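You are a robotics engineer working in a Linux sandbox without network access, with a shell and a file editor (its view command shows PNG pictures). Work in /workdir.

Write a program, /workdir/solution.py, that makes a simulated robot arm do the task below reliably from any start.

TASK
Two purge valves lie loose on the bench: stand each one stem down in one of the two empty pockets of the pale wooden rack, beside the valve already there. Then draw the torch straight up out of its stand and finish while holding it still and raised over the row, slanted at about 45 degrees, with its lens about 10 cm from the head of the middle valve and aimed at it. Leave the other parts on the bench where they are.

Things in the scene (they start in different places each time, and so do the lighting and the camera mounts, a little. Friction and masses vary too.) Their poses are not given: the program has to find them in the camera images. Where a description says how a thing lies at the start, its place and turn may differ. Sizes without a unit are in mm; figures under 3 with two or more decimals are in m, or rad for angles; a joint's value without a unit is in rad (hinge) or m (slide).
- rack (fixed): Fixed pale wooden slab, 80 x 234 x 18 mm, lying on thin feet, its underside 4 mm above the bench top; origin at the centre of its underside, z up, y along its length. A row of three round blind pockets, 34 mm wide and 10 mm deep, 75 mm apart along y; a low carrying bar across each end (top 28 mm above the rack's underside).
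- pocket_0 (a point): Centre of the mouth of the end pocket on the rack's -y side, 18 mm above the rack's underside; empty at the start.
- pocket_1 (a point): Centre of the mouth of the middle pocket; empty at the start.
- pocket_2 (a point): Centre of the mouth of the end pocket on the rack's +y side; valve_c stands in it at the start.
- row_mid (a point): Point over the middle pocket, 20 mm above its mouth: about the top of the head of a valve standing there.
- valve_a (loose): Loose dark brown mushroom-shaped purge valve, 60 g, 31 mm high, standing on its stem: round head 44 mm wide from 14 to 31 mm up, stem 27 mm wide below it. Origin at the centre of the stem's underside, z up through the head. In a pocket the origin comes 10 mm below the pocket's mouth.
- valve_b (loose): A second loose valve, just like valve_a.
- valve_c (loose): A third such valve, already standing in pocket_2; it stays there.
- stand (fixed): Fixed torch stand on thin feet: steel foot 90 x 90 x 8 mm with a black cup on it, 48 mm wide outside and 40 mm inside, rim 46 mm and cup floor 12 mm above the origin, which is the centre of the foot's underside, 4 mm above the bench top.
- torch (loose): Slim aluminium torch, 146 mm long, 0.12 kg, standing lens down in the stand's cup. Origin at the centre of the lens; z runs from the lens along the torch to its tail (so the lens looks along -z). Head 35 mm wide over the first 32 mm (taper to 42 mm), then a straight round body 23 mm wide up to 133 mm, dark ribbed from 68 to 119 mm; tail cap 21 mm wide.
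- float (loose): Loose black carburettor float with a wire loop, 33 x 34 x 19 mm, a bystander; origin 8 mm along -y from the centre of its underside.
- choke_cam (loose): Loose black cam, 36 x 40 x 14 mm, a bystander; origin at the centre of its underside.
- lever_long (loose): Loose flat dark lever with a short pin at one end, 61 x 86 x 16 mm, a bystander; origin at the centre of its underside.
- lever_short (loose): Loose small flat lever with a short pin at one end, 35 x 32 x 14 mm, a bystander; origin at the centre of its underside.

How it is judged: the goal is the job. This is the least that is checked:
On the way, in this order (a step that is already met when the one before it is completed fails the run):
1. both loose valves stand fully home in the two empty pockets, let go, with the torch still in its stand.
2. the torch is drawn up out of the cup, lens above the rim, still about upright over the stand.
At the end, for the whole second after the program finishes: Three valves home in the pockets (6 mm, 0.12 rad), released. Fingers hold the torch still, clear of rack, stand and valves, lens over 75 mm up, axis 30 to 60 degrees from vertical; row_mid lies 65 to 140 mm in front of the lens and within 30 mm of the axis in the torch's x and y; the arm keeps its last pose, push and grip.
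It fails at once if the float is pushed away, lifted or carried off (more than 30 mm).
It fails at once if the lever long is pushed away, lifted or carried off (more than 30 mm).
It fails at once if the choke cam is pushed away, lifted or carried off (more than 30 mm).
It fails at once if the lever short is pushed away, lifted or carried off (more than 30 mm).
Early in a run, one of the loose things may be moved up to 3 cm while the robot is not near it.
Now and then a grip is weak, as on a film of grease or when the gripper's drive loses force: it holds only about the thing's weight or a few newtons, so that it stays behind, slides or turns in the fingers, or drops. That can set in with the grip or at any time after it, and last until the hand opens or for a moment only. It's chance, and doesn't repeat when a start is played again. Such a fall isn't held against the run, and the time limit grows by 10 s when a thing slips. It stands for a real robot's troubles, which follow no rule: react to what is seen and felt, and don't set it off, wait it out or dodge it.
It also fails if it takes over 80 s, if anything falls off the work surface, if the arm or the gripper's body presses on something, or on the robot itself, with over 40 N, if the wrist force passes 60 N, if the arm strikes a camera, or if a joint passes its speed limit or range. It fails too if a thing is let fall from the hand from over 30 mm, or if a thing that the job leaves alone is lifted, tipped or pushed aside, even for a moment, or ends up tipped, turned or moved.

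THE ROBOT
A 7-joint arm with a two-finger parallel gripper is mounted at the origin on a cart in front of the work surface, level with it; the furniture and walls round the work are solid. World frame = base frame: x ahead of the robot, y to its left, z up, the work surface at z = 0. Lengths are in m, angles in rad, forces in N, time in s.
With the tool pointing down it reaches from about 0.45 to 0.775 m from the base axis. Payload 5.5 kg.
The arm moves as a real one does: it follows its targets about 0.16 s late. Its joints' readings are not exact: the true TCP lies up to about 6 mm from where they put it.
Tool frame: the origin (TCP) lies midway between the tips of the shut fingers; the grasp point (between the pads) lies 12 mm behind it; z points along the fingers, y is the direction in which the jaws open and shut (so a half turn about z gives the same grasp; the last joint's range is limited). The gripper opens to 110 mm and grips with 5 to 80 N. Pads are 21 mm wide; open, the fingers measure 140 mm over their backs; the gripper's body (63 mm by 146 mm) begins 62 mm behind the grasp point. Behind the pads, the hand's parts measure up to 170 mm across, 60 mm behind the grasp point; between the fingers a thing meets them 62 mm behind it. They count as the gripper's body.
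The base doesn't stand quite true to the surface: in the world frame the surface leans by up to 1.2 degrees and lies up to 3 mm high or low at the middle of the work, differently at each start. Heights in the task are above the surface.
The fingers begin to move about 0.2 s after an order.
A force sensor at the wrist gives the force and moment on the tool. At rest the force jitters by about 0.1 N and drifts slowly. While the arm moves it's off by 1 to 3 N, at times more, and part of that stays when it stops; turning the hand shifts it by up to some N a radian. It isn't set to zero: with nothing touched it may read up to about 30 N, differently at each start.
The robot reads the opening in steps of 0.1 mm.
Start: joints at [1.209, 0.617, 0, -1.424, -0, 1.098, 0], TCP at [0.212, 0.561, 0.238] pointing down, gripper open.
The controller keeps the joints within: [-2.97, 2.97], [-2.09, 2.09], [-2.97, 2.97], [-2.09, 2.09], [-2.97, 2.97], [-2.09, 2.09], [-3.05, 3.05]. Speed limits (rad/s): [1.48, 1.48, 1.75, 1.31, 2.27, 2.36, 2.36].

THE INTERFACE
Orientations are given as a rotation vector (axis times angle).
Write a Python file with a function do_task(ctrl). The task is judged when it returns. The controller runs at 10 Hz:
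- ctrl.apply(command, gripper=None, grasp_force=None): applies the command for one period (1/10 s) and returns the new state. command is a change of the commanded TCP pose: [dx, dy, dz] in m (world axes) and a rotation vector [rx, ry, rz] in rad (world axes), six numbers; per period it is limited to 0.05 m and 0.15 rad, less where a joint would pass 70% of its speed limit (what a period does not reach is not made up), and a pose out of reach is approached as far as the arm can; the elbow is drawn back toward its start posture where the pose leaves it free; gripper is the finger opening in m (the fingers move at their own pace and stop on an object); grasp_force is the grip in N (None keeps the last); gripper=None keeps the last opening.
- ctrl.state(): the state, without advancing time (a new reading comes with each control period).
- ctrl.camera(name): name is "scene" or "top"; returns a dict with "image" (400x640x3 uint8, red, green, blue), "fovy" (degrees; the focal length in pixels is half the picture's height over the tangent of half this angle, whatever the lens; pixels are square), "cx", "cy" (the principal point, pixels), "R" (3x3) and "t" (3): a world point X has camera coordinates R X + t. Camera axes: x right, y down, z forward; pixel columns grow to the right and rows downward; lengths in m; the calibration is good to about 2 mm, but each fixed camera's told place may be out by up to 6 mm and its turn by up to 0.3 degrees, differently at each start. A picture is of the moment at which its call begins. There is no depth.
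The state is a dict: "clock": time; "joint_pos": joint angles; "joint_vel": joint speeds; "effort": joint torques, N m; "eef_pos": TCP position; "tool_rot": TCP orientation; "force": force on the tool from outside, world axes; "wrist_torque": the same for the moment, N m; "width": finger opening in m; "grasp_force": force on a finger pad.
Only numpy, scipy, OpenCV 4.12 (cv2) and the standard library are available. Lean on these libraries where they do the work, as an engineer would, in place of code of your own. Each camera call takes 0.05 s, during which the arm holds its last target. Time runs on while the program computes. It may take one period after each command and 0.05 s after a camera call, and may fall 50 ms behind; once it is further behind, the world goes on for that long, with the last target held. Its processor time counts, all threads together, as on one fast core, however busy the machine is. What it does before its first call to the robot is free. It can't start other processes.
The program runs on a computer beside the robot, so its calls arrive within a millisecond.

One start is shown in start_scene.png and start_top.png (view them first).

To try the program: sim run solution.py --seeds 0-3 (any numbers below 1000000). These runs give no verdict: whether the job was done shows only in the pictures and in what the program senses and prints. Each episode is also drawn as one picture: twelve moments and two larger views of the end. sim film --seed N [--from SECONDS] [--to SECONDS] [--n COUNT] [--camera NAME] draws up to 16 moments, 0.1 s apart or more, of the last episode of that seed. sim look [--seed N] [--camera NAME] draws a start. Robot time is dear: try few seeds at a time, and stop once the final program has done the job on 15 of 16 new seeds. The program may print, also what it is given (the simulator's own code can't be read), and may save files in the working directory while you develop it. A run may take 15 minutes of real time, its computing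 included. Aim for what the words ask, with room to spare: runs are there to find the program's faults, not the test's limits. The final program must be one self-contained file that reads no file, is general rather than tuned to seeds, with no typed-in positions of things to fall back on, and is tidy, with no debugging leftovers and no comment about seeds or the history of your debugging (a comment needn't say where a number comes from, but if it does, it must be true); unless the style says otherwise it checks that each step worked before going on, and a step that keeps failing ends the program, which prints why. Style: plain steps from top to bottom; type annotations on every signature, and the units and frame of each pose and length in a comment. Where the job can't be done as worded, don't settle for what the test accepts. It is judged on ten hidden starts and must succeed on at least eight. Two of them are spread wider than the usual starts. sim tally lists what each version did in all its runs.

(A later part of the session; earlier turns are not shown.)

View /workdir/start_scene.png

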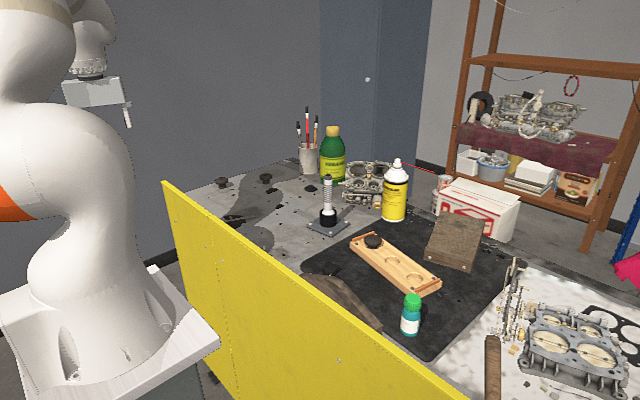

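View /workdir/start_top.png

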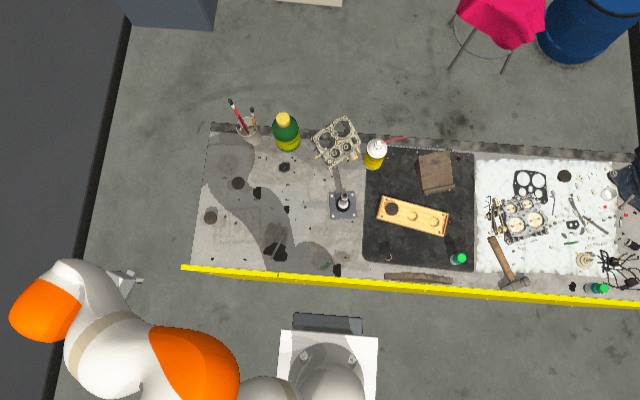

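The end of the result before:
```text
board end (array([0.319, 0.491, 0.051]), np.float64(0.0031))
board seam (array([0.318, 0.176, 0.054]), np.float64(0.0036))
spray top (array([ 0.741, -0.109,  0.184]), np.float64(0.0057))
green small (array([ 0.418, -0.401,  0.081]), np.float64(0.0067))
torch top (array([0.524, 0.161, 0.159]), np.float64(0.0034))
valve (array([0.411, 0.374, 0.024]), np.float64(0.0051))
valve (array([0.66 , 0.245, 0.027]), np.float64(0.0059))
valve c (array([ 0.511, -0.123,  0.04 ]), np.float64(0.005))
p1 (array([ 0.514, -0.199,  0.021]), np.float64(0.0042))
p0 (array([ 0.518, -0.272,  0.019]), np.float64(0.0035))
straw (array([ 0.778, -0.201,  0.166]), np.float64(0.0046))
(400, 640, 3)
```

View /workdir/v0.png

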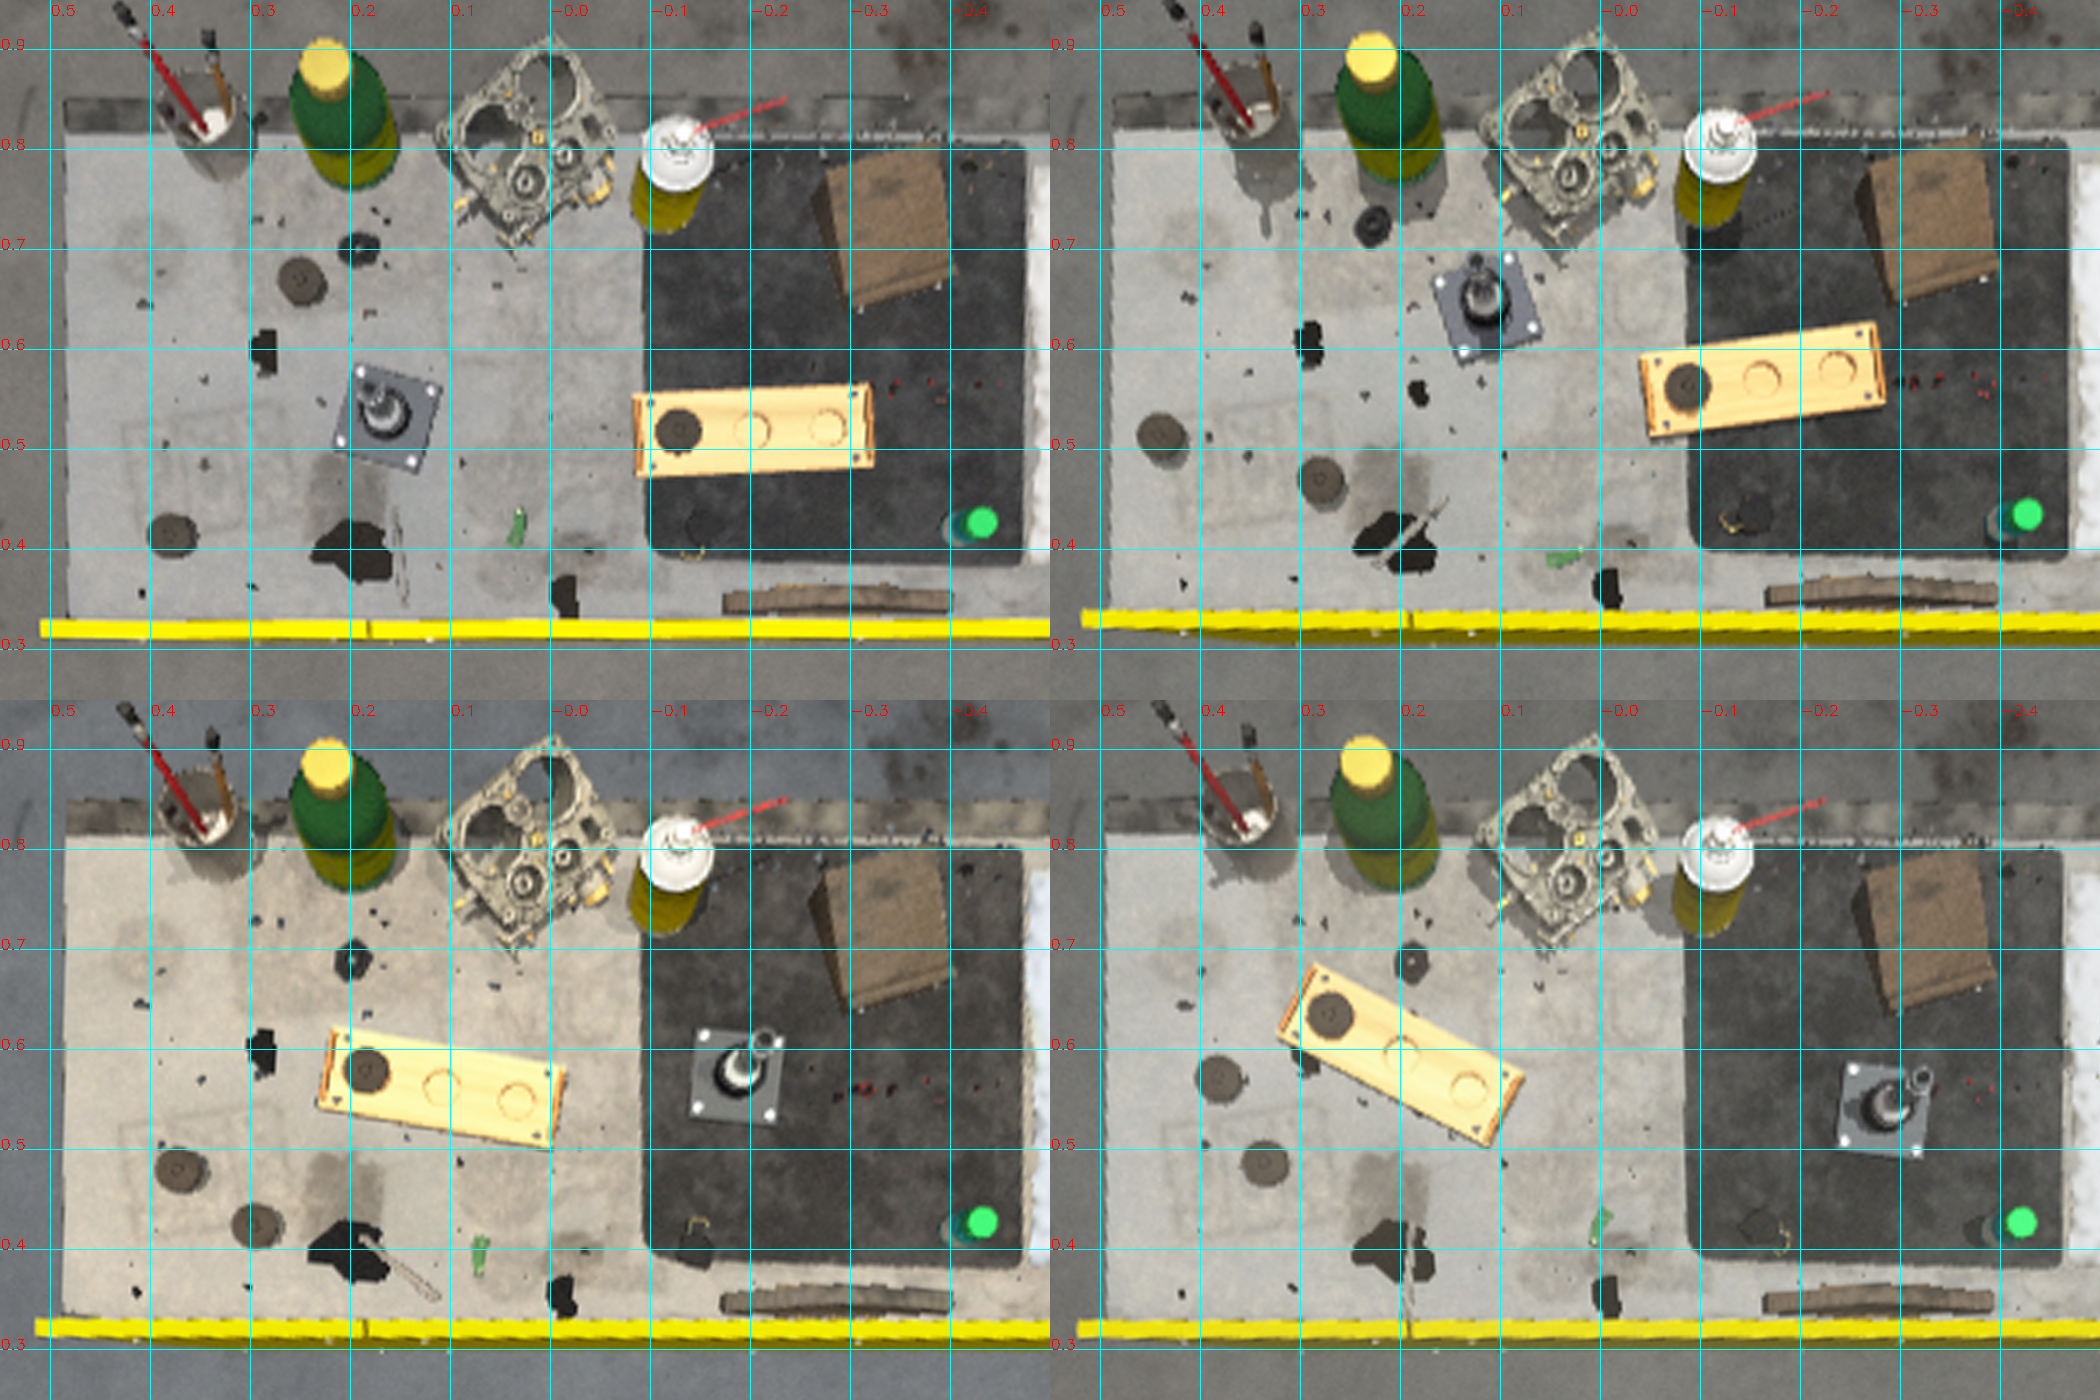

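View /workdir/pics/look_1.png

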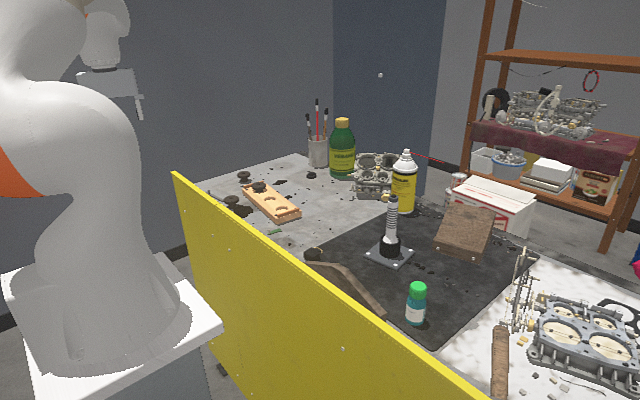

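```bash
cd /workdir; cat > ex.py <<'E'
import numpy as np, pickle
from scipy.spatial.transform import Rotation as Ro
def do_task(ctrl):
    s=ctrl.state(); P=np.array(s['eef_pos']); R=Ro.from_rotvec(s['tool_rot']); log=[]; ims={}
    tag=''
    def step(p,r,g=None,f=None):
        nonlocal P,R
        s=ctrl.apply(np.r_[p-P,(r*R.inv()).as_rotvec()],g,f);P=np.array(p);R=r;s=dict(s);s['cmd']=P;s['tag']=tag;log.append(s);return s
    def down(a): # jaw axis azimuth
        y=np.array([np.cos(a),np.sin(a),0]);z=np.array([0,0,-1.]);return Ro.from_matrix(np.c_[np.cross(y,z),y,z])
    def move(p,r,T,g=None):
        p0,r0=P.copy(),R;w=(r*r0.inv()).as_rotvec();n=int(T*10)
        for i in range(1,n+1):
            u=i/n;u=u*u*(3-2*u);step(p0+(np.array(p)-p0)*u,Ro.from_rotvec(w*u)*r0,g)
    def wait(n,g=None,f=None):
        for _ in range(n): s=step(P,R,g,f)
        return s
    def snap(k): ims[k]={n:ctrl.camera(n) for n in('scene','top')};ims[k]['s']=ctrl.state()
    def touch(v):
        f0=wait(4)['force'][2]
        for _ in range(60):
            s=step(P-[0,0,v/10],R)
            if s['force'][2]-f0>3:break
        wait(5);return s['eef_pos'][2]
    print(R.as_matrix())
    snap('0');r=down(np.radians(135))
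    tag='go';move([.411,.374,.07],r,2,0.0);wait(4);snap('hover')
    tag='touch';z=touch(.012);snap('touch');print(z)
    tag='open';move(P+[0,0,.01],r,.3);wait(10,.08);move([.411,.374,z-.014],r,.6);wait(3);snap('open')
    tag='close';wait(10,0.0,50)
    tag='lift';move([.411,.374,.22],r,1.2);snap('lift');tag='carry';move([.514+.02,-.199,.22],r,2.5);move([.514+.02,-.199,.06],r,1.2)
    tag='touch2';z=touch(.012);snap('rack');print(z)
    tag='shift';move([.514,-.199,z+.005],r,.6);tag='touch3';z=touch(.012);snap('in');print(z)
    tag='rel';wait(6,.07);move(P+[0,0,.2],r,1.2);move([.524,.161,.22],r,2);wait(3);snap('torch')
    pickle.dump((log,ims),open('data/ex.pkl','wb'))
E
sim run ex.py --seeds 3; python3 - <<'E'
import pickle,numpy as np
np.set_printoptions(precision=2,suppress=True,linewidth=200)
log,ims=pickle.load(open('data/ex.pkl','rb'))
for s in log: print('%.2f'%s['clock'],s['tag'],(s['cmd']*1e3).round(1),((s['eef_pos']-s['cmd'])*1e3).round(1),s['force'].round(1),(s['wrist_torque']).round(2),s['width'],round(s['grasp_force'],1))
E
```

```text
seed 3: stopped at 18.67 s: the force at the wrist passed 60 N (18.67 s)
  peaks (forces smoothed over 0.04 s; joint_speed as a share of its limit): {'wrist_N': 61.3, 'joint_speed': 0.43}
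  printed:
    [[-3.53959787e-01 -9.35260477e-01  5.55462752e-04]
     [-9.35259287e-01  3.53960223e-01  1.49248289e-03]
     [-1.59247198e-03  8.77722995e-06 -9.99998732e-01]]
    0.02620822834247242
seed 3 drawn, picture: /workdir/pics/film_25_3.png
1 run
Traceback (most recent call last):
  File "<stdin>", line 3, in <module>
FileNotFoundError: [Errno 2] No such file or directory: 'data/ex.pkl'
```

View /workdir/pics/film_25_3.png

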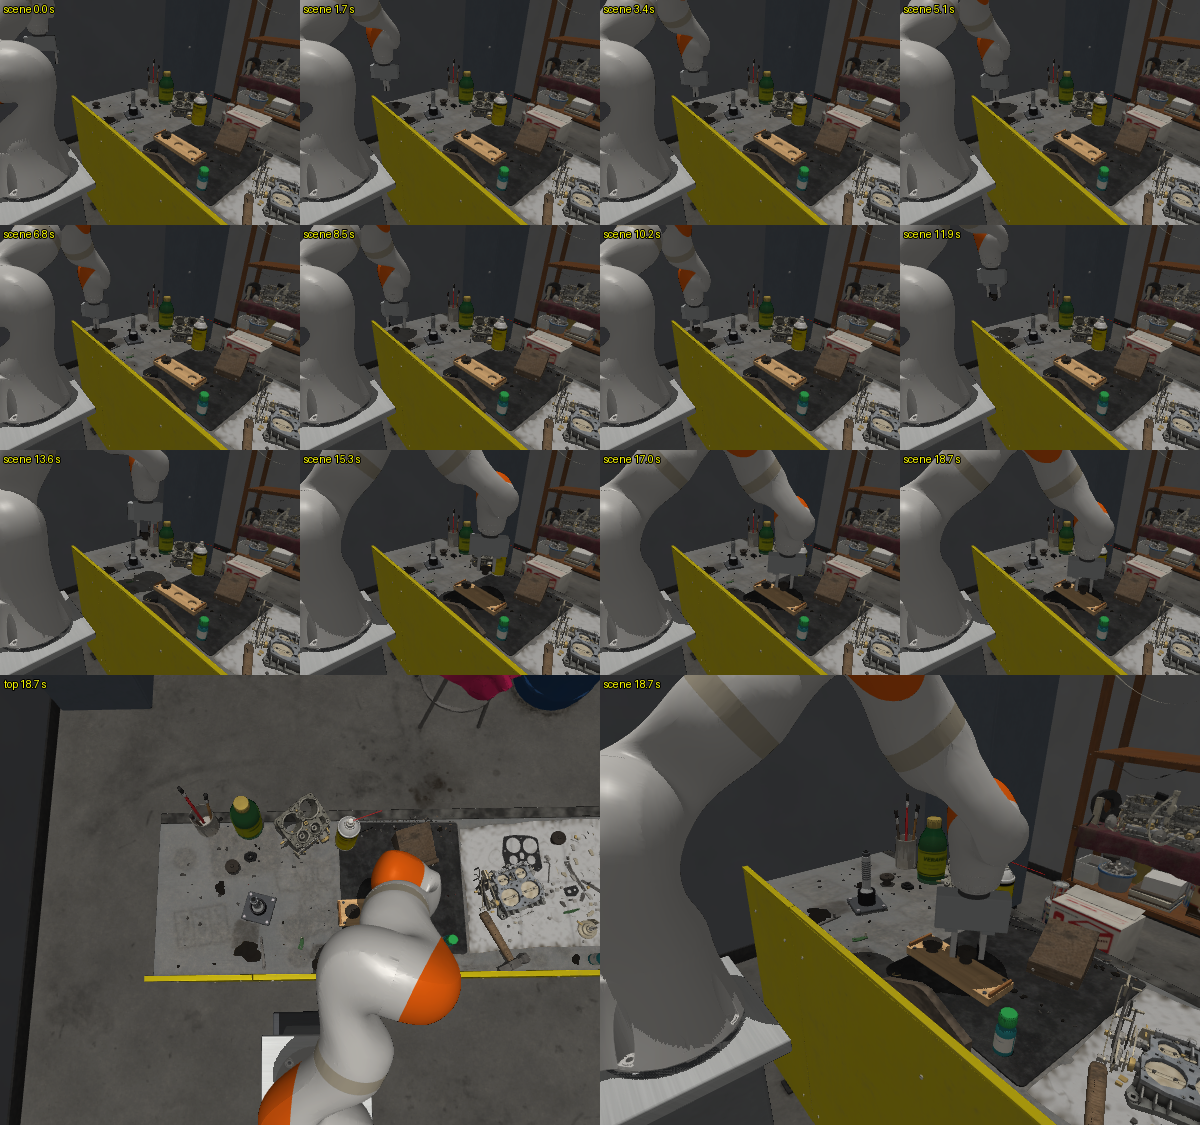

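```bash
cd /workdir; python3 - <<'E'
s=open('ex.py').read()
s=s.replace("        wait(5);return s['eef_pos'][2]","        z=s['eef_pos'][2];step([P[0],P[1],z+.0005],R);wait(3);dump();return z")
s=s.replace("    print(R.as_matrix())","    def dump(): pickle.dump((log,ims),open('data/ex.pkl','wb'))")
s=s.replace("move([.411,.374,.07],r,2,0.0)","move([.411,.374,.04],r,2.2,0.0)").replace("z=touch(.012);snap('touch')","z=touch(.008);snap('touch')")
s=s.replace("-.199,.06],r","-.199,.046],r").replace("touch(.012)","touch(.005)").replace("z+.005","z+.002").replace(">3:",">2.5:")
open('ex.py','w').write(s)
E
sim run ex.py --seeds 3; cat > pl.py <<'E'
import pickle,numpy as np
np.set_printoptions(precision=2,suppress=True,linewidth=200)
log,ims=pickle.load(open('data/ex.pkl','rb'))
for s in log: print('%.2f'%s['clock'],s['tag'],(s['cmd']*1e3).round(1),((s['eef_pos']-s['cmd'])*1e3).round(1),s['force'].round(1),(s['wrist_torque']).round(2),round(s['width'],4),round(s['grasp_force'],1))
E
python3 pl.py
```

```text
seed 3: ran (25.5 s)
  peaks (forces smoothed over 0.04 s; joint_speed as a share of its limit): {'wrist_N': 20.97, 'joint_speed': 0.43}
  printed:
    0.026086716275552743
    0.032751564739897
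    0.03109089712867664
seed 3 drawn, picture: /workdir/pics/film_26_3.png
1 run
0.20 go [213.6 560.1 236.3] [-1.1  1.   1.1] [2.7 0.  0.8] [ 0.01 -0.02  0.02] 0.1105 0.0
0.30 go [217.  556.8 232.9] [-3.7  3.5  3.6] [2.2 0.7 0.4] [ 0.03 -0.01  0.01] 0.1105 0.0
0.40 go [222.5 551.7 227.5] [-6.6  6.2  6.5] [2.3 0.5 0.6] [ 0.03 -0.01  0.03] 0.0845 0.0
0.50 go [229.7 544.9 220.3] [-9.4  8.9  9.3] [ 1.9 -0.6  1. ] [ 0.02 -0.01  0.02] 0.0445 0.0
0.60 go [238.5 536.6 211.5] [-11.9  11.3  11.8] [2.2 1.  1. ] [ 0.03 -0.    0.02] 0.0084 0.0
0.70 go [248.6 527.  201.5] [-14.   13.5  14. ] [2.8 0.6 0.9] [ 0.02 -0.01  0.02] 0.001 0.0
0.80 go [259.9 516.4 190.2] [-15.8  15.2  15.8] [ 2.4  0.6 -0.6] [ 0.02 -0.01  0.02] 0.0005 0.0
0.90 go [272.1 504.9 178.2] [-17.3  16.7  17.3] [ 3.   1.2 -0.2] [ 0.02 -0.02  0.02] 0.0005 0.0
1.00 go [284.9 492.8 165.4] [-18.5  17.9  18.5] [2.6 0.4 0. ] [ 0.01 -0.03  0.02] 0.0005 0.0
1.10 go [298.2 480.3 152.2] [-19.3  18.7  19.3] [ 3.4  0.2 -0.2] [ 0.01 -0.03  0.01] 0.0005 0.0
1.20 go [311.7 467.6 138.8] [-19.8  19.2  19.8] [ 2.9 -0.4 -0.2] [ 0.01 -0.03  0.02] 0.0005 0.0
1.30 go [325.2 454.9 125.3] [-20.   19.4  20. ] [ 2.9 -0.7  0.1] [ 0.   -0.04  0.02] 0.0005 0.0
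1.40 go [338.5 442.3 112.1] [-19.8  19.3  19.9] [ 3.3 -0.8 -0.1] [-0.   -0.05  0.02] 0.0005 0.0
1.50 go [351.3 430.3  99.4] [-19.3  18.8  19.4] [ 2.5 -0.5 -1. ] [-0.01 -0.04  0.02] 0.0005 0.0
1.60 go [363.5 418.8  87.3] [-18.5  18.   18.6] [ 2.7 -1.3  1.5] [-0.01 -0.05  0.03] 0.0005 0.0
1.70 go [374.7 408.2  76.1] [-17.3  16.9  17.5] [ 3.8 -0.6  1.2] [-0.01 -0.05  0.02] 0.0005 0.0
1.80 go [384.9 398.6  66. ] [-15.9  15.4  16. ] [ 3.6 -1.1 -0.2] [-0.02 -0.06  0.02] 0.0005 0.0
1.90 go [393.7 390.3  57.2] [-14.1  13.6  14.2] [ 3.5 -1.6 -1.1] [-0.02 -0.06  0.02] 0.0005 0.0
2.00 go [400.9 383.5  50. ] [-11.9  11.5  12. ] [ 3.2 -0.6  0.3] [-0.03 -0.07  0.02] 0.0005 0.0
2.10 go [406.4 378.4  44.6] [-9.5  9.1  9.5] [ 2.7 -1.2  0. ] [-0.03 -0.07  0.02] 0.0005 0.0
2.20 go [409.8 375.1  41.2] [-6.7  6.4  6.7] [ 3.6 -0.6 -0.6] [-0.02 -0.07  0.01] 0.0005 0.0
2.30 go [411. 374.  40.] [-3.5  3.3  3.5] [ 4.3 -1.4 -0.5] [-0.04 -0.08  0.02] 0.0005 0.0
2.40 go [411. 374.  40.] [-1.2  1.   1.2] [ 3.4 -1.2  0.5] [-0.03 -0.07  0.02] 0.0005 0.0
2.50 go [411. 374.  40.] [-0.3  0.3  0.3] [ 3.4 -1.1 -0.3] [-0.02 -0.06  0.01] 0.0005 0.0
2.60 go [411. 374.  40.] [-0.1  0.1  0.1] [ 3.2 -0.7 -0.2] [-0.01 -0.05  0.02] 0.0005 0.0
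2.70 go [411. 374.  40.] [-0.  0.  0.] [ 3.  -0.5 -0.2] [-0.   -0.05  0.02] 0.0005 0.0
2.90 touch [411. 374.  40.] [ 0. -0.  0.] [ 3.4 -0.6  0.1] [ 0.   -0.04  0.02] 0.0005 0.0
3.00 touch [411. 374.  40.] [ 0. -0. -0.] [ 3.  -0.7  0.1] [-0.   -0.05  0.01] 0.0005 0.0
3.10 touch [411. 374.  40.] [ 0. -0.  0.] [ 3.2 -0.9  0.1] [-0.01 -0.04  0.02] 0.0005 0.0
3.20 touch [411. 374.  40.] [ 0. -0.  0.] [ 3.3 -0.5  0. ] [ 0.01 -0.05  0.02] 0.0005 0.0
3.30 touch [411.  374.   39.2] [0.  0.  0.7] [ 3.3 -0.8  0.1] [-0.   -0.04  0.02] 0.0005 0.0
3.40 touch [411.  374.   38.4] [0.  0.  1.1] [ 3.2 -0.8 -0.1] [-0.   -0.05  0.02] 0.0005 0.0
3.50 touch [411.  374.   37.6] [ 0.  -0.   1.2] [ 3.1 -0.8  0. ] [-0.02 -0.05  0.02] 0.0005 0.0
3.60 touch [411.  374.   36.8] [ 0.  -0.   1.2] [ 2.9 -0.6  0.1] [ 0.   -0.05  0.02] 0.0005 0.0
3.70 touch [411. 374.  36.] [0.  0.  1.2] [ 3.1 -0.7 -0.1] [-0.01 -0.04  0.01] 0.0005 0.0
3.80 touch [411.  374.   35.2] [-0.  -0.   1.2] [ 3.3 -0.5  0.1] [ 0.   -0.05  0.02] 0.0005 0.0
3.90 touch [411.  374.   34.4] [ 0.  -0.   1.2] [ 3.2 -0.6  0.3] [-0.   -0.04  0.02] 0.0005 0.0
4.00 touch [411.  374.   33.6] [0.  0.  1.2] [ 3.3 -0.6  0.3] [-0.   -0.05  0.02] 0.0005 0.0
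4.10 touch [411.  374.   32.8] [0.  0.  1.2] [ 3.  -0.5  0.3] [-0.   -0.04  0.01] 0.0005 0.0
4.20 touch [411. 374.  32.] [0.  0.  1.2] [ 3.6 -0.6  0.2] [-0.01 -0.05  0.02] 0.0005 0.0
4.30 touch [411.  374.   31.2] [-0.   0.   1.2] [ 3.3 -0.5  0.5] [-0.01 -0.04  0.02] 0.0005 0.0
4.40 touch [411.  374.   30.4] [ 0.  -0.   1.2] [ 3.2 -0.7  0.4] [ 0.   -0.04  0.02] 0.0005 0.0
4.50 touch [411.  374.   29.6] [ 0.  -0.   1.2] [ 2.9 -0.7  0.3] [ 0.   -0.04  0.02] 0.0005 0.0
4.60 touch [411.  374.   28.8] [ 0.  -0.   1.2] [ 3.2 -0.8  0.5] [-0.01 -0.04  0.01] 0.0005 0.0
4.70 touch [411. 374.  28.] [ 0.  -0.   1.2] [ 3.1 -0.4  0.6] [ 0.   -0.04  0.02] 0.0005 0.0
4.80 touch [411.  374.   27.2] [ 0.  -0.   1.2] [ 3.  -0.6 -0.1] [-0.01 -0.04  0.01] 0.0005 0.0
4.90 touch [411.  374.   26.4] [ 0.  -0.   1.2] [ 2.8 -0.5  0.2] [-0.   -0.05  0.02] 0.0005 0.0
5.00 touch [411.  374.   25.6] [0.  0.  1.2] [ 2.9 -0.6 -0.2] [ 0.   -0.04  0.02] 0.0005 0.0
5.10 touch [411.  374.   24.8] [0.  0.1 1.3] [ 2.  -1.3 11.3] [0.02 0.23 0.04] 0.0005 5.6
5.20 touch [411.  374.   26.6] [ 0.2  0.3 -0.7] [ 0.3 -2.3 21.5] [-0.12  0.63  0.06] 0.0005 10.9
5.30 touch [411.  374.   26.6] [ 0.1  0.1 -0.3] [ 2.4 -1.1  3.8] [-0.06  0.12  0.02] 0.0005 2.0
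5.40 touch [411.  374.   26.6] [ 0.   0.  -0.1] [ 3.2 -0.7  0.3] [-0.01 -0.03  0.02] 0.0005 0.0
5.50 touch [411.  374.   26.6] [ 0. -0. -0.] [ 3.2 -0.6 -0.1] [-0.   -0.05  0.02] 0.0005 0.0
5.70 open [411.  374.   29.2] [-0.  -0.  -2.4] [ 3.2 -0.4 -0.4] [-0.   -0.05  0.02] 0.0005 0.0
5.80 open [411. 374.  34.] [-0.  -0.  -5.5] [ 3.4 -0.7 -0.6] [-0.01 -0.04  0.02] 0.0005 0.0
5.90 open [411.  374.   36.6] [-0.  -0.  -4.7] [ 2.6 -0.3  0.1] [-0.01 -0.04  0.02] 0.0005 0.0
6.00 open [411.  374.   36.6] [ 0.   0.  -1.7] [ 2.7 -0.6  0.4] [-0.01 -0.04  0.01] 0.0005 0.0
6.10 open [411.  374.   36.6] [ 0.   0.  -0.5] [ 3.3 -0.7  0.2] [-0.   -0.04  0.02] 0.0005 0.0
6.20 open [411.  374.   36.6] [ 0.   0.  -0.1] [ 3.3 -0.5  0.2] [-0.01 -0.04  0.01] 0.0264 0.0
6.30 open [411.  374.   36.6] [ 0.  0. -0.] [ 3.2 -0.6  0.2] [-0.   -0.05  0.02] 0.0656 0.0
6.40 open [411.  374.   36.6] [ 0.  0. -0.] [ 3.4 -0.5  0.1] [-0.   -0.05  0.02] 0.0783 0.0
6.50 open [411.  374.   36.6] [ 0. -0. -0.] [ 3.3 -0.3 -0. ] [-0.   -0.05  0.01] 0.0798 0.0
6.60 open [411.  374.   36.6] [-0.  0. -0.] [ 3.2 -0.4  0.2] [ 0.01 -0.05  0.02] 0.08 0.0
6.70 open [411.  374.   36.6] [0. 0. 0.] [ 3.2 -0.5  0.3] [-0.   -0.04  0.03] 0.08 0.0
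6.80 open [411.  374.   36.6] [ 0. -0. -0.] [ 3.2 -0.7  0.2] [ 0.   -0.04  0.02] 0.08 0.0
6.90 open [411.  374.   36.6] [0. 0. 0.] [ 3.3 -0.6 -0.1] [ 0.   -0.04  0.02] 0.08 0.0
7.00 open [411.  374.   34.8] [0.  0.  1.7] [ 3.5 -0.6  0.4] [-0.01 -0.05  0.01] 0.08 0.0
7.10 open [411.  374.   30.2] [0.  0.  4.9] [ 3.4 -0.4  0.6] [-0.   -0.04  0.02] 0.08 0.0
7.20 open [411.  374.   24.3] [0.1 0.  7.5] [ 3.3 -0.7  0.4] [-0.01 -0.05  0.02] 0.08 0.0
7.30 open [411.  374.   18.4] [0.  0.  8.5] [ 3.3 -0.8 -0.1] [-0.01 -0.04  0.02] 0.08 0.0
7.40 open [411.  374.   13.9] [0.  0.  7.5] [ 3.  -0.7 -0.4] [-0.01 -0.03  0.01] 0.08 0.0
7.50 open [411.  374.   12.1] [-0.  -0.   4.5] [ 3.8 -0.8 -0.4] [-0.02 -0.04  0.02] 0.08 0.0
7.60 open [411.  374.   12.1] [-0.  -0.   1.5] [ 3.2 -0.9 -0.1] [-0.   -0.04  0.02] 0.08 0.0
7.70 open [411.  374.   12.1] [-0.  -0.   0.4] [ 3.2 -0.8  0. ] [-0.   -0.04  0.02] 0.08 0.0
7.80 open [411.  374.   12.1] [-0.  -0.   0.1] [ 3.3 -1.   0. ] [-0.   -0.04  0.02] 0.08 0.0
8.00 close [411.  374.   12.1] [ 0. -0.  0.] [ 3.3 -0.6  0.2] [-0.01 -0.04  0.02] 0.08 0.0
8.10 close [411.  374.   12.1] [0. 0. 0.] [ 3.4 -0.7  0.1] [-0.   -0.05  0.03] 0.08 0.0
8.20 close [411.  374.   12.1] [-0. -0.  0.] [2.2 0.2 0.2] [0.07 0.04 0.03] 0.054 0.1
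8.30 close [411.  374.   12.1] [0. 0. 0.] [ 3.5 -0.9  1.1] [-0.07 -0.11  0.01] 0.0421 50.0
8.40 close [411.  374.   12.1] [ 0. -0.  0.] [ 3.5 -0.9  0.9] [-0.03 -0.08  0.02] 0.042 50.0
8.50 close [411.  374.   12.1] [0. 0. 0.] [ 3.2 -0.8  0.8] [-0.01 -0.06  0.02] 0.042 50.0
8.60 close [411.  374.   12.1] [0. 0. 0.] [ 3.3 -0.7  0.9] [ 0.01 -0.04  0.02] 0.042 50.0
8.70 close [411.  374.   12.1] [0. 0. 0.] [ 3.2 -0.7  0.8] [ 0.01 -0.04  0.02] 0.042 50.0
8.80 close [411.  374.   12.1] [0. 0. 0.] [ 3.2 -0.5  0.9] [ 0.01 -0.03  0.02] 0.042 50.0
8.90 close [411.  374.   12.1] [0. 0. 0.] [ 3.2 -0.6  0.8] [ 0.01 -0.04  0.02] 0.042 50.0
9.00 lift [411.  374.   16.2] [-0.  -0.  -3.8] [ 3.7 -0.9 -1.4] [-0.   -0.04  0.01] 0.042 50.0
9.10 lift [411.  374.   27.5] [ -0.1  -0.1 -12.1] [ 3.9 -0.5 -2.2] [-0.01 -0.04  0.02] 0.042 50.0
9.20 lift [411.  374.   44.6] [ -0.1  -0.1 -21. ] [ 3.3 -0.7 -2.2] [-0.01 -0.04  0.01] 0.042 50.0
9.30 lift [411. 374.  66.] [ -0.   -0.  -28.4] [ 2.9 -1.3 -1.1] [ 0.   -0.04  0.02] 0.042 50.0
9.40 lift [411.  374.   90.3] [  0.1   0.1 -33.8] [ 2.8 -0.9 -1.1] [-0.   -0.05  0.03] 0.042 50.0
9.50 lift [411. 374. 116.] [  0.2   0.2 -37.1] [ 4.  -1.9 -0.1] [-0.01 -0.04  0.02] 0.042 50.0
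9.60 lift [411.  374.  141.8] [  0.3   0.3 -38.3] [ 3.1 -1.1 -0.1] [-0.01 -0.05  0.02] 0.042 50.0
9.70 lift [411.  374.  166.1] [  0.4   0.3 -37.3] [ 3.1 -1.2 -0.4] [-0.01 -0.05  0.02] 0.042 50.0
9.80 lift [411.  374.  187.5] [  0.4   0.4 -34.1] [ 2.7 -0.3  0.5] [-0.   -0.05  0.02] 0.042 50.0
9.90 lift [411.  374.  204.6] [  0.4   0.3 -28.8] [ 3.4 -1.2  1. ] [-0.   -0.04  0.02] 0.042 50.0
10.00 lift [411.  374.  215.9] [  0.3   0.3 -21.2] [ 3.2 -0.8 -0.1] [-0.   -0.04  0.02] 0.042 50.0
10.10 lift [411. 374. 220.] [  0.2   0.2 -11.5] [ 3.6 -0.3  0.9] [-0.   -0.05  0.02] 0.042 50.0
10.30 carry [411.6 371.3 220. ] [-0.5  2.5 -1.1] [ 3.  -0.7 -0. ] [ 0.02 -0.04  0.02] 0.042 50.0
10.40 carry [413.2 363.6 220. ] [-1.8  8.3 -0.3] [ 2.9  0.6 -0.9] [ 0.07 -0.03  0.01] 0.042 50.0
10.50 carry [415.9 351.2 220. ] [-3.2 14.9 -0.1] [2.2 0.6 0.2] [ 0.07 -0.03  0.02] 0.042 50.0
10.60 carry [419.4 334.7 220. ] [-4.5 21.4 -0.1] [ 2.9  0.2 -0.7] [ 0.07 -0.03  0.02] 0.042 50.0
10.70 carry [423.8 314.4 220. ] [-5.7 27.3 -0. ] [ 3.3  0.3 -0.8] [ 0.07 -0.02  0.03] 0.042 50.0
10.80 carry [428.9 290.8 220. ] [-6.7 32.6 -0. ] [ 2.4  0.8 -0.7] [ 0.06 -0.04  0.02] 0.042 50.0
10.90 carry [434.5 264.4 220. ] [-7.5 37.3  0. ] [ 2.5 -0.3 -0.9] [ 0.05 -0.02  0.03] 0.042 50.0
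11.00 carry [440.7 235.5 220. ] [-8.2 41.2  0. ] [ 4.2 -0.2 -1. ] [ 0.04 -0.04  0.03] 0.042 50.0
11.10 carry [447.3 204.7 220. ] [-8.8 44.6  0. ] [ 3.3  0.2 -0.8] [ 0.03 -0.04  0.02] 0.042 50.0
11.20 carry [454.3 172.3 220. ] [-9.3 47.3  0. ] [ 3.5  1.2 -0.4] [ 0.04 -0.03  0.03] 0.042 50.0
11.30 carry [461.5 138.8 220. ] [-9.6 49.3  0. ] [ 2.8 -0.6 -1.8] [ 0.02 -0.04  0.02] 0.042 50.0
11.40 carry [468.8 104.7 220. ] [-9.8 50.7  0. ] [ 3.3  0.2 -2. ] [ 0.01 -0.04  0.02] 0.042 50.0
11.50 carry [476.2  70.3 220. ] [-9.9 51.5  0. ] [ 3.1 -0.3 -0.7] [ 0.01 -0.05  0.02] 0.042 50.0
11.60 carry [483.5  36.2 220. ] [-9.9 51.5  0. ] [ 3.4 -0.7 -0.9] [ 0.01 -0.05  0.02] 0.042 50.0
11.70 carry [490.7   2.7 220. ] [-9.8 51.   0. ] [ 3.1 -0.4 -0.2] [-0.02 -0.05  0.01] 0.042 50.0
11.80 carry [497.7 -29.7 220. ] [-9.5 49.7  0. ] [ 2.2 -0.3 -1.5] [-0.03 -0.05  0.02] 0.042 50.0
11.90 carry [504.3 -60.5 220. ] [-9.2 47.8 -0. ] [ 4.3 -0.8  0. ] [-0.02 -0.05  0.02] 0.042 50.0
12.00 carry [510.5 -89.4 220. ] [-8.7 45.2  0. ] [ 3.8 -0.2 -1.3] [-0.04 -0.05  0.02] 0.042 50.0
12.10 carry [ 516.1 -115.8  220. ] [-8.1 41.9  0. ] [ 3.  -1.6  0. ] [-0.05 -0.05  0.01] 0.042 50.0
12.20 carry [ 521.2 -139.4  220. ] [-7.4 37.9  0. ] [ 2.8 -1.7 -0.3] [-0.05 -0.06  0.02] 0.042 50.0
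12.30 carry [ 525.6 -159.7  220. ] [-6.5 33.2  0. ] [ 2.4 -1.2  0.3] [-0.06 -0.06  0.02] 0.042 50.0
12.40 carry [ 529.1 -176.2  220. ] [-5.5 27.9  0. ] [ 3.7 -1.3  0.1] [-0.06 -0.07  0.02] 0.042 50.0
12.50 carry [ 531.8 -188.6  220. ] [-4.4 21.9  0. ] [ 4.1 -1.9 -0.4] [-0.08 -0.07  0.02] 0.042 50.0
12.60 carry [ 533.4 -196.3  220. ] [-3.1 15.3 -0. ] [ 3.4 -1.9 -0.4] [-0.08 -0.07  0.02] 0.042 50.0
12.70 carry [ 534. -199.  220.] [-1.7  8.  -0. ] [ 3.4 -1.4 -0.8] [-0.09 -0.07  0.02] 0.042 50.0
12.80 carry [ 534.  -199.   216.6] [-0.6  2.6  3.1] [ 3.4 -1.6  0.1] [-0.06 -0.07  0.02] 0.042 50.0
12.90 carry [ 534.  -199.   207.1] [-0.1  0.7 10.1] [ 3.7 -0.5  0.4] [-0.02 -0.07  0.02] 0.042 50.0
13.00 carry [ 534.  -199.   192.8] [ 0.1  0.1 17.5] [ 3.3 -0.5  0.6] [-0.01 -0.05  0.02] 0.042 50.0
13.10 carry [ 534.  -199.   174.9] [ 0.2 -0.  23.6] [ 3.2 -1.   0.3] [-0.01 -0.05  0.03] 0.042 50.0
13.20 carry [ 534.  -199.   154.5] [ 0.3 -0.1 28.2] [ 2.9 -0.4  0.2] [-0.   -0.05  0.02] 0.042 50.0
13.30 carry [ 534. -199.  133.] [ 0.3 -0.1 31. ] [ 2.2 -1.7 -0.2] [-0.   -0.05  0.02] 0.042 50.0
13.40 carry [ 534.  -199.   111.5] [ 0.3 -0.1 32. ] [ 2.5 -1.2  0.4] [ 0.   -0.06  0.02] 0.042 50.0
13.50 carry [ 534.  -199.    91.1] [ 0.3 -0.1 31.1] [ 4.1  0.6 -1. ] [-0.01 -0.06  0.02] 0.042 50.0
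13.60 carry [ 534.  -199.    73.2] [ 0.3 -0.1 28.5] [ 3.  -1.3 -2.8] [-0.01 -0.05  0.02] 0.042 50.0
13.70 carry [ 534.  -199.    58.9] [ 0.2 -0.1 24. ] [ 2.6 -0.7 -1.4] [-0.01 -0.05  0.02] 0.042 50.0
13.80 carry [ 534.  -199.    49.4] [ 0.1 -0.  17.7] [ 2.6 -1.2 -0.9] [-0.   -0.04  0.02] 0.042 50.0
13.90 carry [ 534. -199.   46.] [-0.  -0.   9.7] [ 3.2 -0.9 -2.3] [-0.01 -0.06  0.02] 0.042 50.0
14.00 touch2 [ 534. -199.   46.] [-0.1  0.   3.2] [ 2.8 -0.4 -1.5] [-0.   -0.05  0.02] 0.042 50.0
14.10 touch2 [ 534. -199.   46.] [-0.1  0.   0.9] [ 2.8 -0.4 -0.9] [-0.   -0.06  0.02] 0.042 50.0
14.20 touch2 [ 534. -199.   46.] [-0.1  0.   0.2] [ 3.1 -0.4 -1. ] [ 0.   -0.06  0.02] 0.042 50.0
14.30 touch2 [ 534. -199.   46.] [-0.   0.   0.1] [ 3.3 -0.6 -0.6] [-0.   -0.06  0.02] 0.042 50.0
14.40 touch2 [ 534.  -199.    45.5] [-0.  -0.   0.5] [ 3.2 -0.7 -0.6] [-0.   -0.06  0.02] 0.042 50.0
14.50 touch2 [ 534. -199.   45.] [-0.  -0.   0.7] [ 3.2 -0.5 -0.7] [-0.   -0.06  0.01] 0.042 50.0
14.60 touch2 [ 534.  -199.    44.5] [-0.   0.   0.7] [ 2.9 -0.7 -0.7] [-0.   -0.05  0.02] 0.042 50.0
14.70 touch2 [ 534. -199.   44.] [-0.   0.   0.7] [ 2.9 -0.4 -0.5] [-0.01 -0.05  0.02] 0.042 50.0
14.80 touch2 [ 534.  -199.    43.5] [-0.   0.   0.7] [ 3.1 -0.7 -0.6] [ 0.01 -0.06  0.02] 0.042 50.0
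14.90 touch2 [ 534. -199.   43.] [-0.   0.   0.7] [ 2.8 -0.8 -0.8] [ 0.   -0.06  0.02] 0.042 50.0
15.00 touch2 [ 534.  -199.    42.5] [-0.   0.   0.7] [ 3.  -0.6 -0.8] [-0.   -0.05  0.01] 0.042 50.0
15.10 touch2 [ 534. -199.   42.] [-0.   0.   0.7] [ 3.  -0.9 -0.4] [-0.01 -0.05  0.01] 0.042 50.0
15.20 touch2 [ 534.  -199.    41.5] [-0.   0.   0.7] [ 3.3 -0.8 -0.6] [-0.   -0.05  0.02] 0.042 50.0
15.30 touch2 [ 534. -199.   41.] [-0.  -0.   0.7] [ 3.1 -0.8 -0.4] [-0.01 -0.05  0.01] 0.042 50.0
15.40 touch2 [ 534.  -199.    40.5] [-0.   0.   0.7] [ 3.2 -0.6 -0.6] [-0.01 -0.05  0.01] 0.042 50.0
15.50 touch2 [ 534. -199.   40.] [-0.  -0.   0.7] [ 3.5 -0.5 -0.5] [-0.01 -0.06  0.02] 0.042 50.0
15.60 touch2 [ 534.  -199.    39.5] [-0.   0.   0.7] [ 3.3 -0.4 -0.9] [-0.01 -0.05  0.02] 0.042 50.0
15.70 touch2 [ 534. -199.   39.] [-0.   0.   0.7] [ 3.7 -0.7 -0.5] [-0.01 -0.05  0.01] 0.042 50.0
15.80 touch2 [ 534.  -199.    38.5] [-0.   0.   0.7] [ 3.5 -0.8 -0.5] [-0.01 -0.05  0.02] 0.042 50.0
15.90 touch2 [ 534. -199.   38.] [-0.   0.   0.7] [ 3.1 -0.6 -0.6] [-0.   -0.06  0.02] 0.042 50.0
16.00 touch2 [ 534.  -199.    37.5] [-0.   0.   0.7] [ 3.6 -0.8 -0.5] [-0.02 -0.05  0.02] 0.042 50.0
16.10 touch2 [ 534. -199.   37.] [-0.  -0.   0.7] [ 3.5 -0.6 -0.9] [-0.   -0.06  0.03] 0.042 50.0
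16.20 touch2 [ 534.  -199.    36.5] [-0.   0.   0.7] [ 3.4 -0.8 -0.5] [-0.01 -0.06  0.01] 0.042 50.0
16.30 touch2 [ 534. -199.   36.] [-0.   0.   0.7] [ 3.5 -0.8 -0.2] [-0.01 -0.06  0.02] 0.042 50.0
16.40 touch2 [ 534.  -199.    35.5] [-0.   0.   0.7] [ 3.  -1.  -0.4] [-0.02 -0.05  0.02] 0.042 50.0
16.50 touch2 [ 534. -199.   35.] [-0.   0.   0.7] [ 3.2 -0.8 -0.4] [-0.01 -0.05  0.02] 0.042 50.0
16.60 touch2 [ 534.  -199.    34.5] [-0.   0.   0.7] [ 3.  -0.5 -0.7] [-0.01 -0.05  0.02] 0.042 50.0
16.70 touch2 [ 534. -199.   34.] [-0.   0.   0.7] [ 3.1 -0.8 -0.3] [-0.01 -0.05  0.02] 0.042 50.0
16.80 touch2 [ 534.  -199.    33.5] [-0.   0.   0.7] [ 3.3 -0.6 -0.9] [-0.01 -0.05  0.03] 0.042 50.0
16.90 touch2 [ 534. -199.   33.] [-0.   0.   0.7] [ 3.2 -0.6 -0.6] [-0.01 -0.06  0.02] 0.042 50.0
17.00 touch2 [ 534.  -199.    32.5] [-0.  -0.   0.7] [ 3.2 -0.6 -0.4] [-0.01 -0.06  0.02] 0.042 50.0
17.10 touch2 [ 534. -199.   32.] [-0.  -0.   0.8] [ 2.1 -1.1  5.4] [-0.07  0.19  0.02] 0.042 50.0
17.20 touch2 [ 534.  -199.    33.3] [ 0.  -0.  -0.6] [ 0.4  0.3 11.9] [0.2  0.55 0.03] 0.042 50.0
17.30 touch2 [ 534.  -199.    33.3] [ 0.  -0.  -0.4] [ 3.4 -0.6 -0.6] [-0.   -0.05  0.02] 0.042 50.0
17.40 touch2 [ 534.  -199.    33.3] [-0.   0.  -0.1] [ 3.  -0.5 -0.7] [ 0.   -0.06  0.02] 0.042 50.0
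17.50 touch2 [ 534.  -199.    33.3] [-0.   0.  -0.1] [ 3.2 -0.5 -0.5] [-0.01 -0.06  0.02] 0.042 50.0
17.70 shift [ 532.5 -199.    33.4] [ 1.4 -0.  -0.1] [ 3.8 -0.4 -0.5] [ 0.   -0.06  0.02] 0.042 50.0
17.80 shift [ 528.8 -199.    33.6] [ 4.   0.  -0.3] [ 3.8 -0.4 -0.2] [-0.01 -0.09  0.02] 0.042 50.0
17.90 shift [ 524. -199.   34.] [ 6.1  0.  -0.5] [ 3.3 -0.8 -0.8] [-0.01 -0.08  0.02] 0.042 50.0
18.00 shift [ 519.2 -199.    34.4] [ 6.9  0.  -0.5] [ 3.9 -0.7 -0.5] [-0.01 -0.07  0.02] 0.042 50.0
18.10 shift [ 515.5 -199.    34.6] [ 6.1 -0.  -0.5] [ 2.5 -0.6 -0.6] [-0.   -0.04  0.02] 0.042 50.0
18.20 shift [ 514.  -199.    34.8] [ 3.7 -0.  -0.3] [ 3.3 -1.1 -0.5] [-0.   -0.03  0.02] 0.042 50.0
18.30 touch3 [ 514.  -199.    34.8] [ 1.3 -0.  -0.1] [ 3.3 -0.3 -0.5] [-0.01 -0.03  0.02] 0.042 50.0
18.40 touch3 [ 514.  -199.    34.8] [ 0.4 -0.  -0. ] [ 3.3 -0.8 -0.5] [ 0.   -0.05  0.02] 0.042 50.0
18.50 touch3 [ 514.  -199.    34.8] [ 0.1  0.  -0. ] [ 3.6 -0.8 -0.6] [-0.01 -0.06  0.02] 0.042 50.0
18.60 touch3 [ 514.  -199.    34.8] [ 0.  0. -0.] [ 3.5 -0.8 -0.6] [-0.01 -0.06  0.02] 0.042 50.0
18.70 touch3 [ 514.  -199.    34.3] [-0.   0.   0.4] [ 3.5 -0.7 -0.7] [-0.01 -0.06  0.02] 0.042 50.0
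18.80 touch3 [ 514.  -199.    33.8] [-0.   0.   0.7] [ 3.5 -0.7 -0.6] [-0.   -0.06  0.01] 0.042 50.0
18.90 touch3 [ 514.  -199.    33.3] [-0.   0.   0.7] [ 3.7 -0.8 -0.4] [-0.01 -0.06  0.03] 0.042 50.0
19.00 touch3 [ 514.  -199.    32.8] [-0.   0.   0.7] [ 3.6 -0.7 -0.5] [-0.   -0.05  0.02] 0.042 50.0
19.10 touch3 [ 514.  -199.    32.3] [-0.   0.   0.7] [ 3.5 -0.8 -0.7] [-0.02 -0.06  0.01] 0.042 50.0
19.20 touch3 [ 514.  -199.    31.8] [-0.   0.   0.7] [ 3.6 -0.8 -0.8] [-0.   -0.05  0.02] 0.042 50.0
19.30 touch3 [ 514.  -199.    31.3] [-0.   0.   0.7] [ 3.4 -0.6 -0.3] [-0.   -0.05  0.01] 0.042 50.0
19.40 touch3 [ 514.  -199.    30.8] [0.  0.  0.8] [ 3.3 -0.1  1.5] [ 0.17 -0.04  0.02] 0.042 50.0
19.50 touch3 [ 514.  -199.    30.3] [0.1 0.1 0.8] [2.9 1.9 6.5] [0.56 0.01 0.03] 0.042 50.0
19.60 touch3 [ 514.  -199.    31.6] [ 0.1  0.2 -0.8] [2.8 2.8 7. ] [0.69 0.04 0.03] 0.042 50.0
19.70 touch3 [ 514.  -199.    31.6] [-0.   0.2 -0.4] [3.3 0.7 1.1] [0.28 0.04 0.02] 0.042 50.0
19.80 touch3 [ 514.  -199.    31.6] [ 0.   0.1 -0.1] [3.4 0.1 0.2] [ 0.18 -0.05  0.02] 0.042 50.0
19.90 touch3 [ 514.  -199.    31.6] [-0.   0.1 -0. ] [3.2 0.1 0.3] [ 0.13 -0.05  0.02] 0.042 50.0
20.10 rel [ 514.  -199.    31.6] [-0.  0. -0.] [ 3.6 -0.3 -0.2] [ 0.08 -0.06  0.02] 0.042 50.0
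20.20 rel [ 514.  -199.    31.6] [-0.  0. -0.] [ 3.5 -0.1 -0. ] [ 0.08 -0.06  0.02] 0.042 50.0
20.30 rel [ 514.  -199.    31.6] [-0.  0. -0.] [ 3.4 -0.5  0.3] [-0.   -0.05  0.02] 0.0631 0.0
20.40 rel [ 514.  -199.    31.6] [ 0. -0. -0.] [ 3.4 -0.5  0.1] [ 0.   -0.06  0.02] 0.0691 0.0
20.50 rel [ 514.  -199.    31.6] [ 0. -0.  0.] [ 3.3 -0.6  0.1] [-0.01 -0.06  0.01] 0.0699 0.0
20.60 rel [ 514.  -199.    31.6] [ 0.  0. -0.] [ 3.3 -0.7  0.1] [-0.01 -0.05  0.02] 0.07 0.0
20.70 rel [ 514.  -199.    35.5] [-0.   0.  -3.6] [ 3.  -0.9 -0.4] [ 0.   -0.05  0.02] 0.07 0.0
20.80 rel [ 514.  -199.    46.4] [ -0.1   0.  -11.7] [ 3.4 -0.8 -1.6] [-0.01 -0.06  0.02] 0.07 0.0
20.90 rel [ 514.  -199.    62.8] [ -0.1   0.  -20.2] [ 3.2 -0.5 -0.9] [-0.01 -0.05  0.02] 0.07 0.0
21.00 rel [ 514.  -199.    83.4] [ -0.    0.  -27.3] [ 3.2  0.  -1. ] [-0.   -0.06  0.02] 0.07 0.0
21.10 rel [ 514.  -199.   106.8] [  0.1  -0.  -32.5] [ 2.8 -0.5 -0.3] [-0.   -0.06  0.01] 0.07 0.0
21.20 rel [ 514.  -199.   131.6] [  0.3  -0.1 -35.7] [ 4.6 -0.1 -0.6] [-0.   -0.05  0.02] 0.07 0.0
21.30 rel [ 514.  -199.   156.4] [  0.4  -0.1 -36.8] [ 3.3 -0.6 -0.7] [-0.   -0.05  0.02] 0.07 0.0
21.40 rel [ 514.  -199.   179.7] [  0.5  -0.2 -35.8] [2.5 0.4 1.5] [-0.   -0.06  0.02] 0.07 0.0
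21.50 rel [ 514.  -199.   200.3] [  0.5  -0.2 -32.8] [3.7 0.4 1.4] [-0.   -0.07  0.02] 0.07 0.0
21.60 rel [ 514.  -199.   216.8] [  0.4  -0.2 -27.7] [ 2.5 -0.4  1.8] [-0.01 -0.05  0.01] 0.07 0.0
21.70 rel [ 514.  -199.   227.7] [  0.4  -0.2 -20.4] [ 3.6 -0.3  2.5] [-0.01 -0.05  0.02] 0.07 0.0
21.80 rel [ 514.  -199.   231.6] [  0.3  -0.1 -11.1] [ 3.4 -1.3  1.4] [-0.   -0.06  0.02] 0.07 0.0
21.90 rel [ 514.1 -196.4  231.5] [ 0.2 -2.4 -3.7] [ 3.6 -0.7  0.9] [-0.03 -0.05  0.02] 0.07 0.0
22.00 rel [ 514.3 -188.9  231.3] [-0.1 -8.  -0.8] [ 3.4 -1.4 -0.1] [-0.06 -0.05  0.02] 0.07 0.0
22.10 rel [ 514.6 -177.1  230.9] [ -0.4 -14.3   0.2] [ 3.2 -1.8  0. ] [-0.07 -0.05  0.03] 0.07 0.0
22.20 rel [ 515.  -161.6  230.4] [ -0.5 -20.3   0.6] [ 3.2 -1.4 -0.1] [-0.06 -0.05  0.02] 0.07 0.0
22.30 rel [ 515.6 -142.8  229.8] [ -0.6 -25.5   0.8] [ 2.2 -1.5  0.5] [-0.06 -0.04  0.02] 0.07 0.0
22.40 rel [ 516.2 -121.2  229.1] [ -0.6 -30.    1. ] [ 2.3 -1.  -0.3] [-0.05 -0.05  0.02] 0.07 0.0
22.50 rel [516.8 -97.6 228.3] [ -0.6 -33.6   1.1] [ 2.8 -1.5  0.7] [-0.04 -0.05  0.02] 0.07 0.0
22.60 rel [517.5 -72.3 227.5] [ -0.6 -36.5   1.2] [ 3.6 -1.5  1.2] [-0.03 -0.06  0.02] 0.07 0.0
22.70 rel [518.3 -45.9 226.7] [ -0.6 -38.5   1.3] [ 3.2 -1.2  1.2] [-0.02 -0.05  0.01] 0.07 0.0
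22.80 rel [519.  -19.  225.8] [ -0.5 -39.8   1.3] [ 3.  -1.8  0. ] [-0.02 -0.05  0.01] 0.07 0.0
22.90 rel [519.7   7.9 224.9] [ -0.5 -40.2   1.3] [ 2.6 -0.1  0. ] [-0.   -0.05  0.02] 0.07 0.0
23.00 rel [520.5  34.3 224.1] [ -0.5 -39.9   1.3] [ 4.1 -1.1 -0.6] [ 0.01 -0.05  0.02] 0.07 0.0
23.10 rel [521.2  59.6 223.3] [ -0.5 -38.7   1.3] [ 2.3  0.4 -0.3] [ 0.01 -0.06  0.02] 0.07 0.0
23.20 rel [521.8  83.2 222.5] [ -0.4 -36.8   1.2] [ 3.9 -0.3  0.6] [ 0.02 -0.06  0.02] 0.07 0.0
23.30 rel [522.4 104.7 221.8] [ -0.4 -33.9   1.1] [ 4.7 -0.1 -0.3] [ 0.04 -0.05  0.02] 0.07 0.0
23.40 rel [523.  123.6 221.2] [ -0.4 -30.3   1. ] [ 4.1 -0.6  0.3] [ 0.04 -0.05  0.01] 0.07 0.0
23.50 rel [523.4 139.1 220.7] [ -0.4 -25.9   0.9] [ 3.9 -0.4 -0.5] [ 0.05 -0.05  0.02] 0.07 0.0
23.60 rel [523.7 150.9 220.3] [ -0.3 -20.6   0.7] [ 3.9  0.1 -0.1] [ 0.05 -0.04  0.02] 0.07 0.0
23.70 rel [523.9 158.4 220.1] [ -0.2 -14.5   0.5] [3.2 0.1 0.2] [ 0.07 -0.05  0.02] 0.07 0.0
23.80 rel [524. 161. 220.] [-0.1 -7.7  0.2] [ 3.5  1.2 -0.2] [ 0.08 -0.04  0.02] 0.07 0.0
23.90 rel [524. 161. 220.] [-0.1 -2.5  0.1] [3.7 0.6 0.4] [ 0.05 -0.05  0.02] 0.07 0.0
24.00 rel [524. 161. 220.] [-0.  -0.7  0. ] [ 3.5 -0.3  0.1] [ 0.01 -0.05  0.02] 0.07 0.0
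24.10 rel [524. 161. 220.] [-0.  -0.2  0. ] [ 3.4 -0.6  0.3] [ 0.01 -0.05  0.03] 0.07 0.0
```

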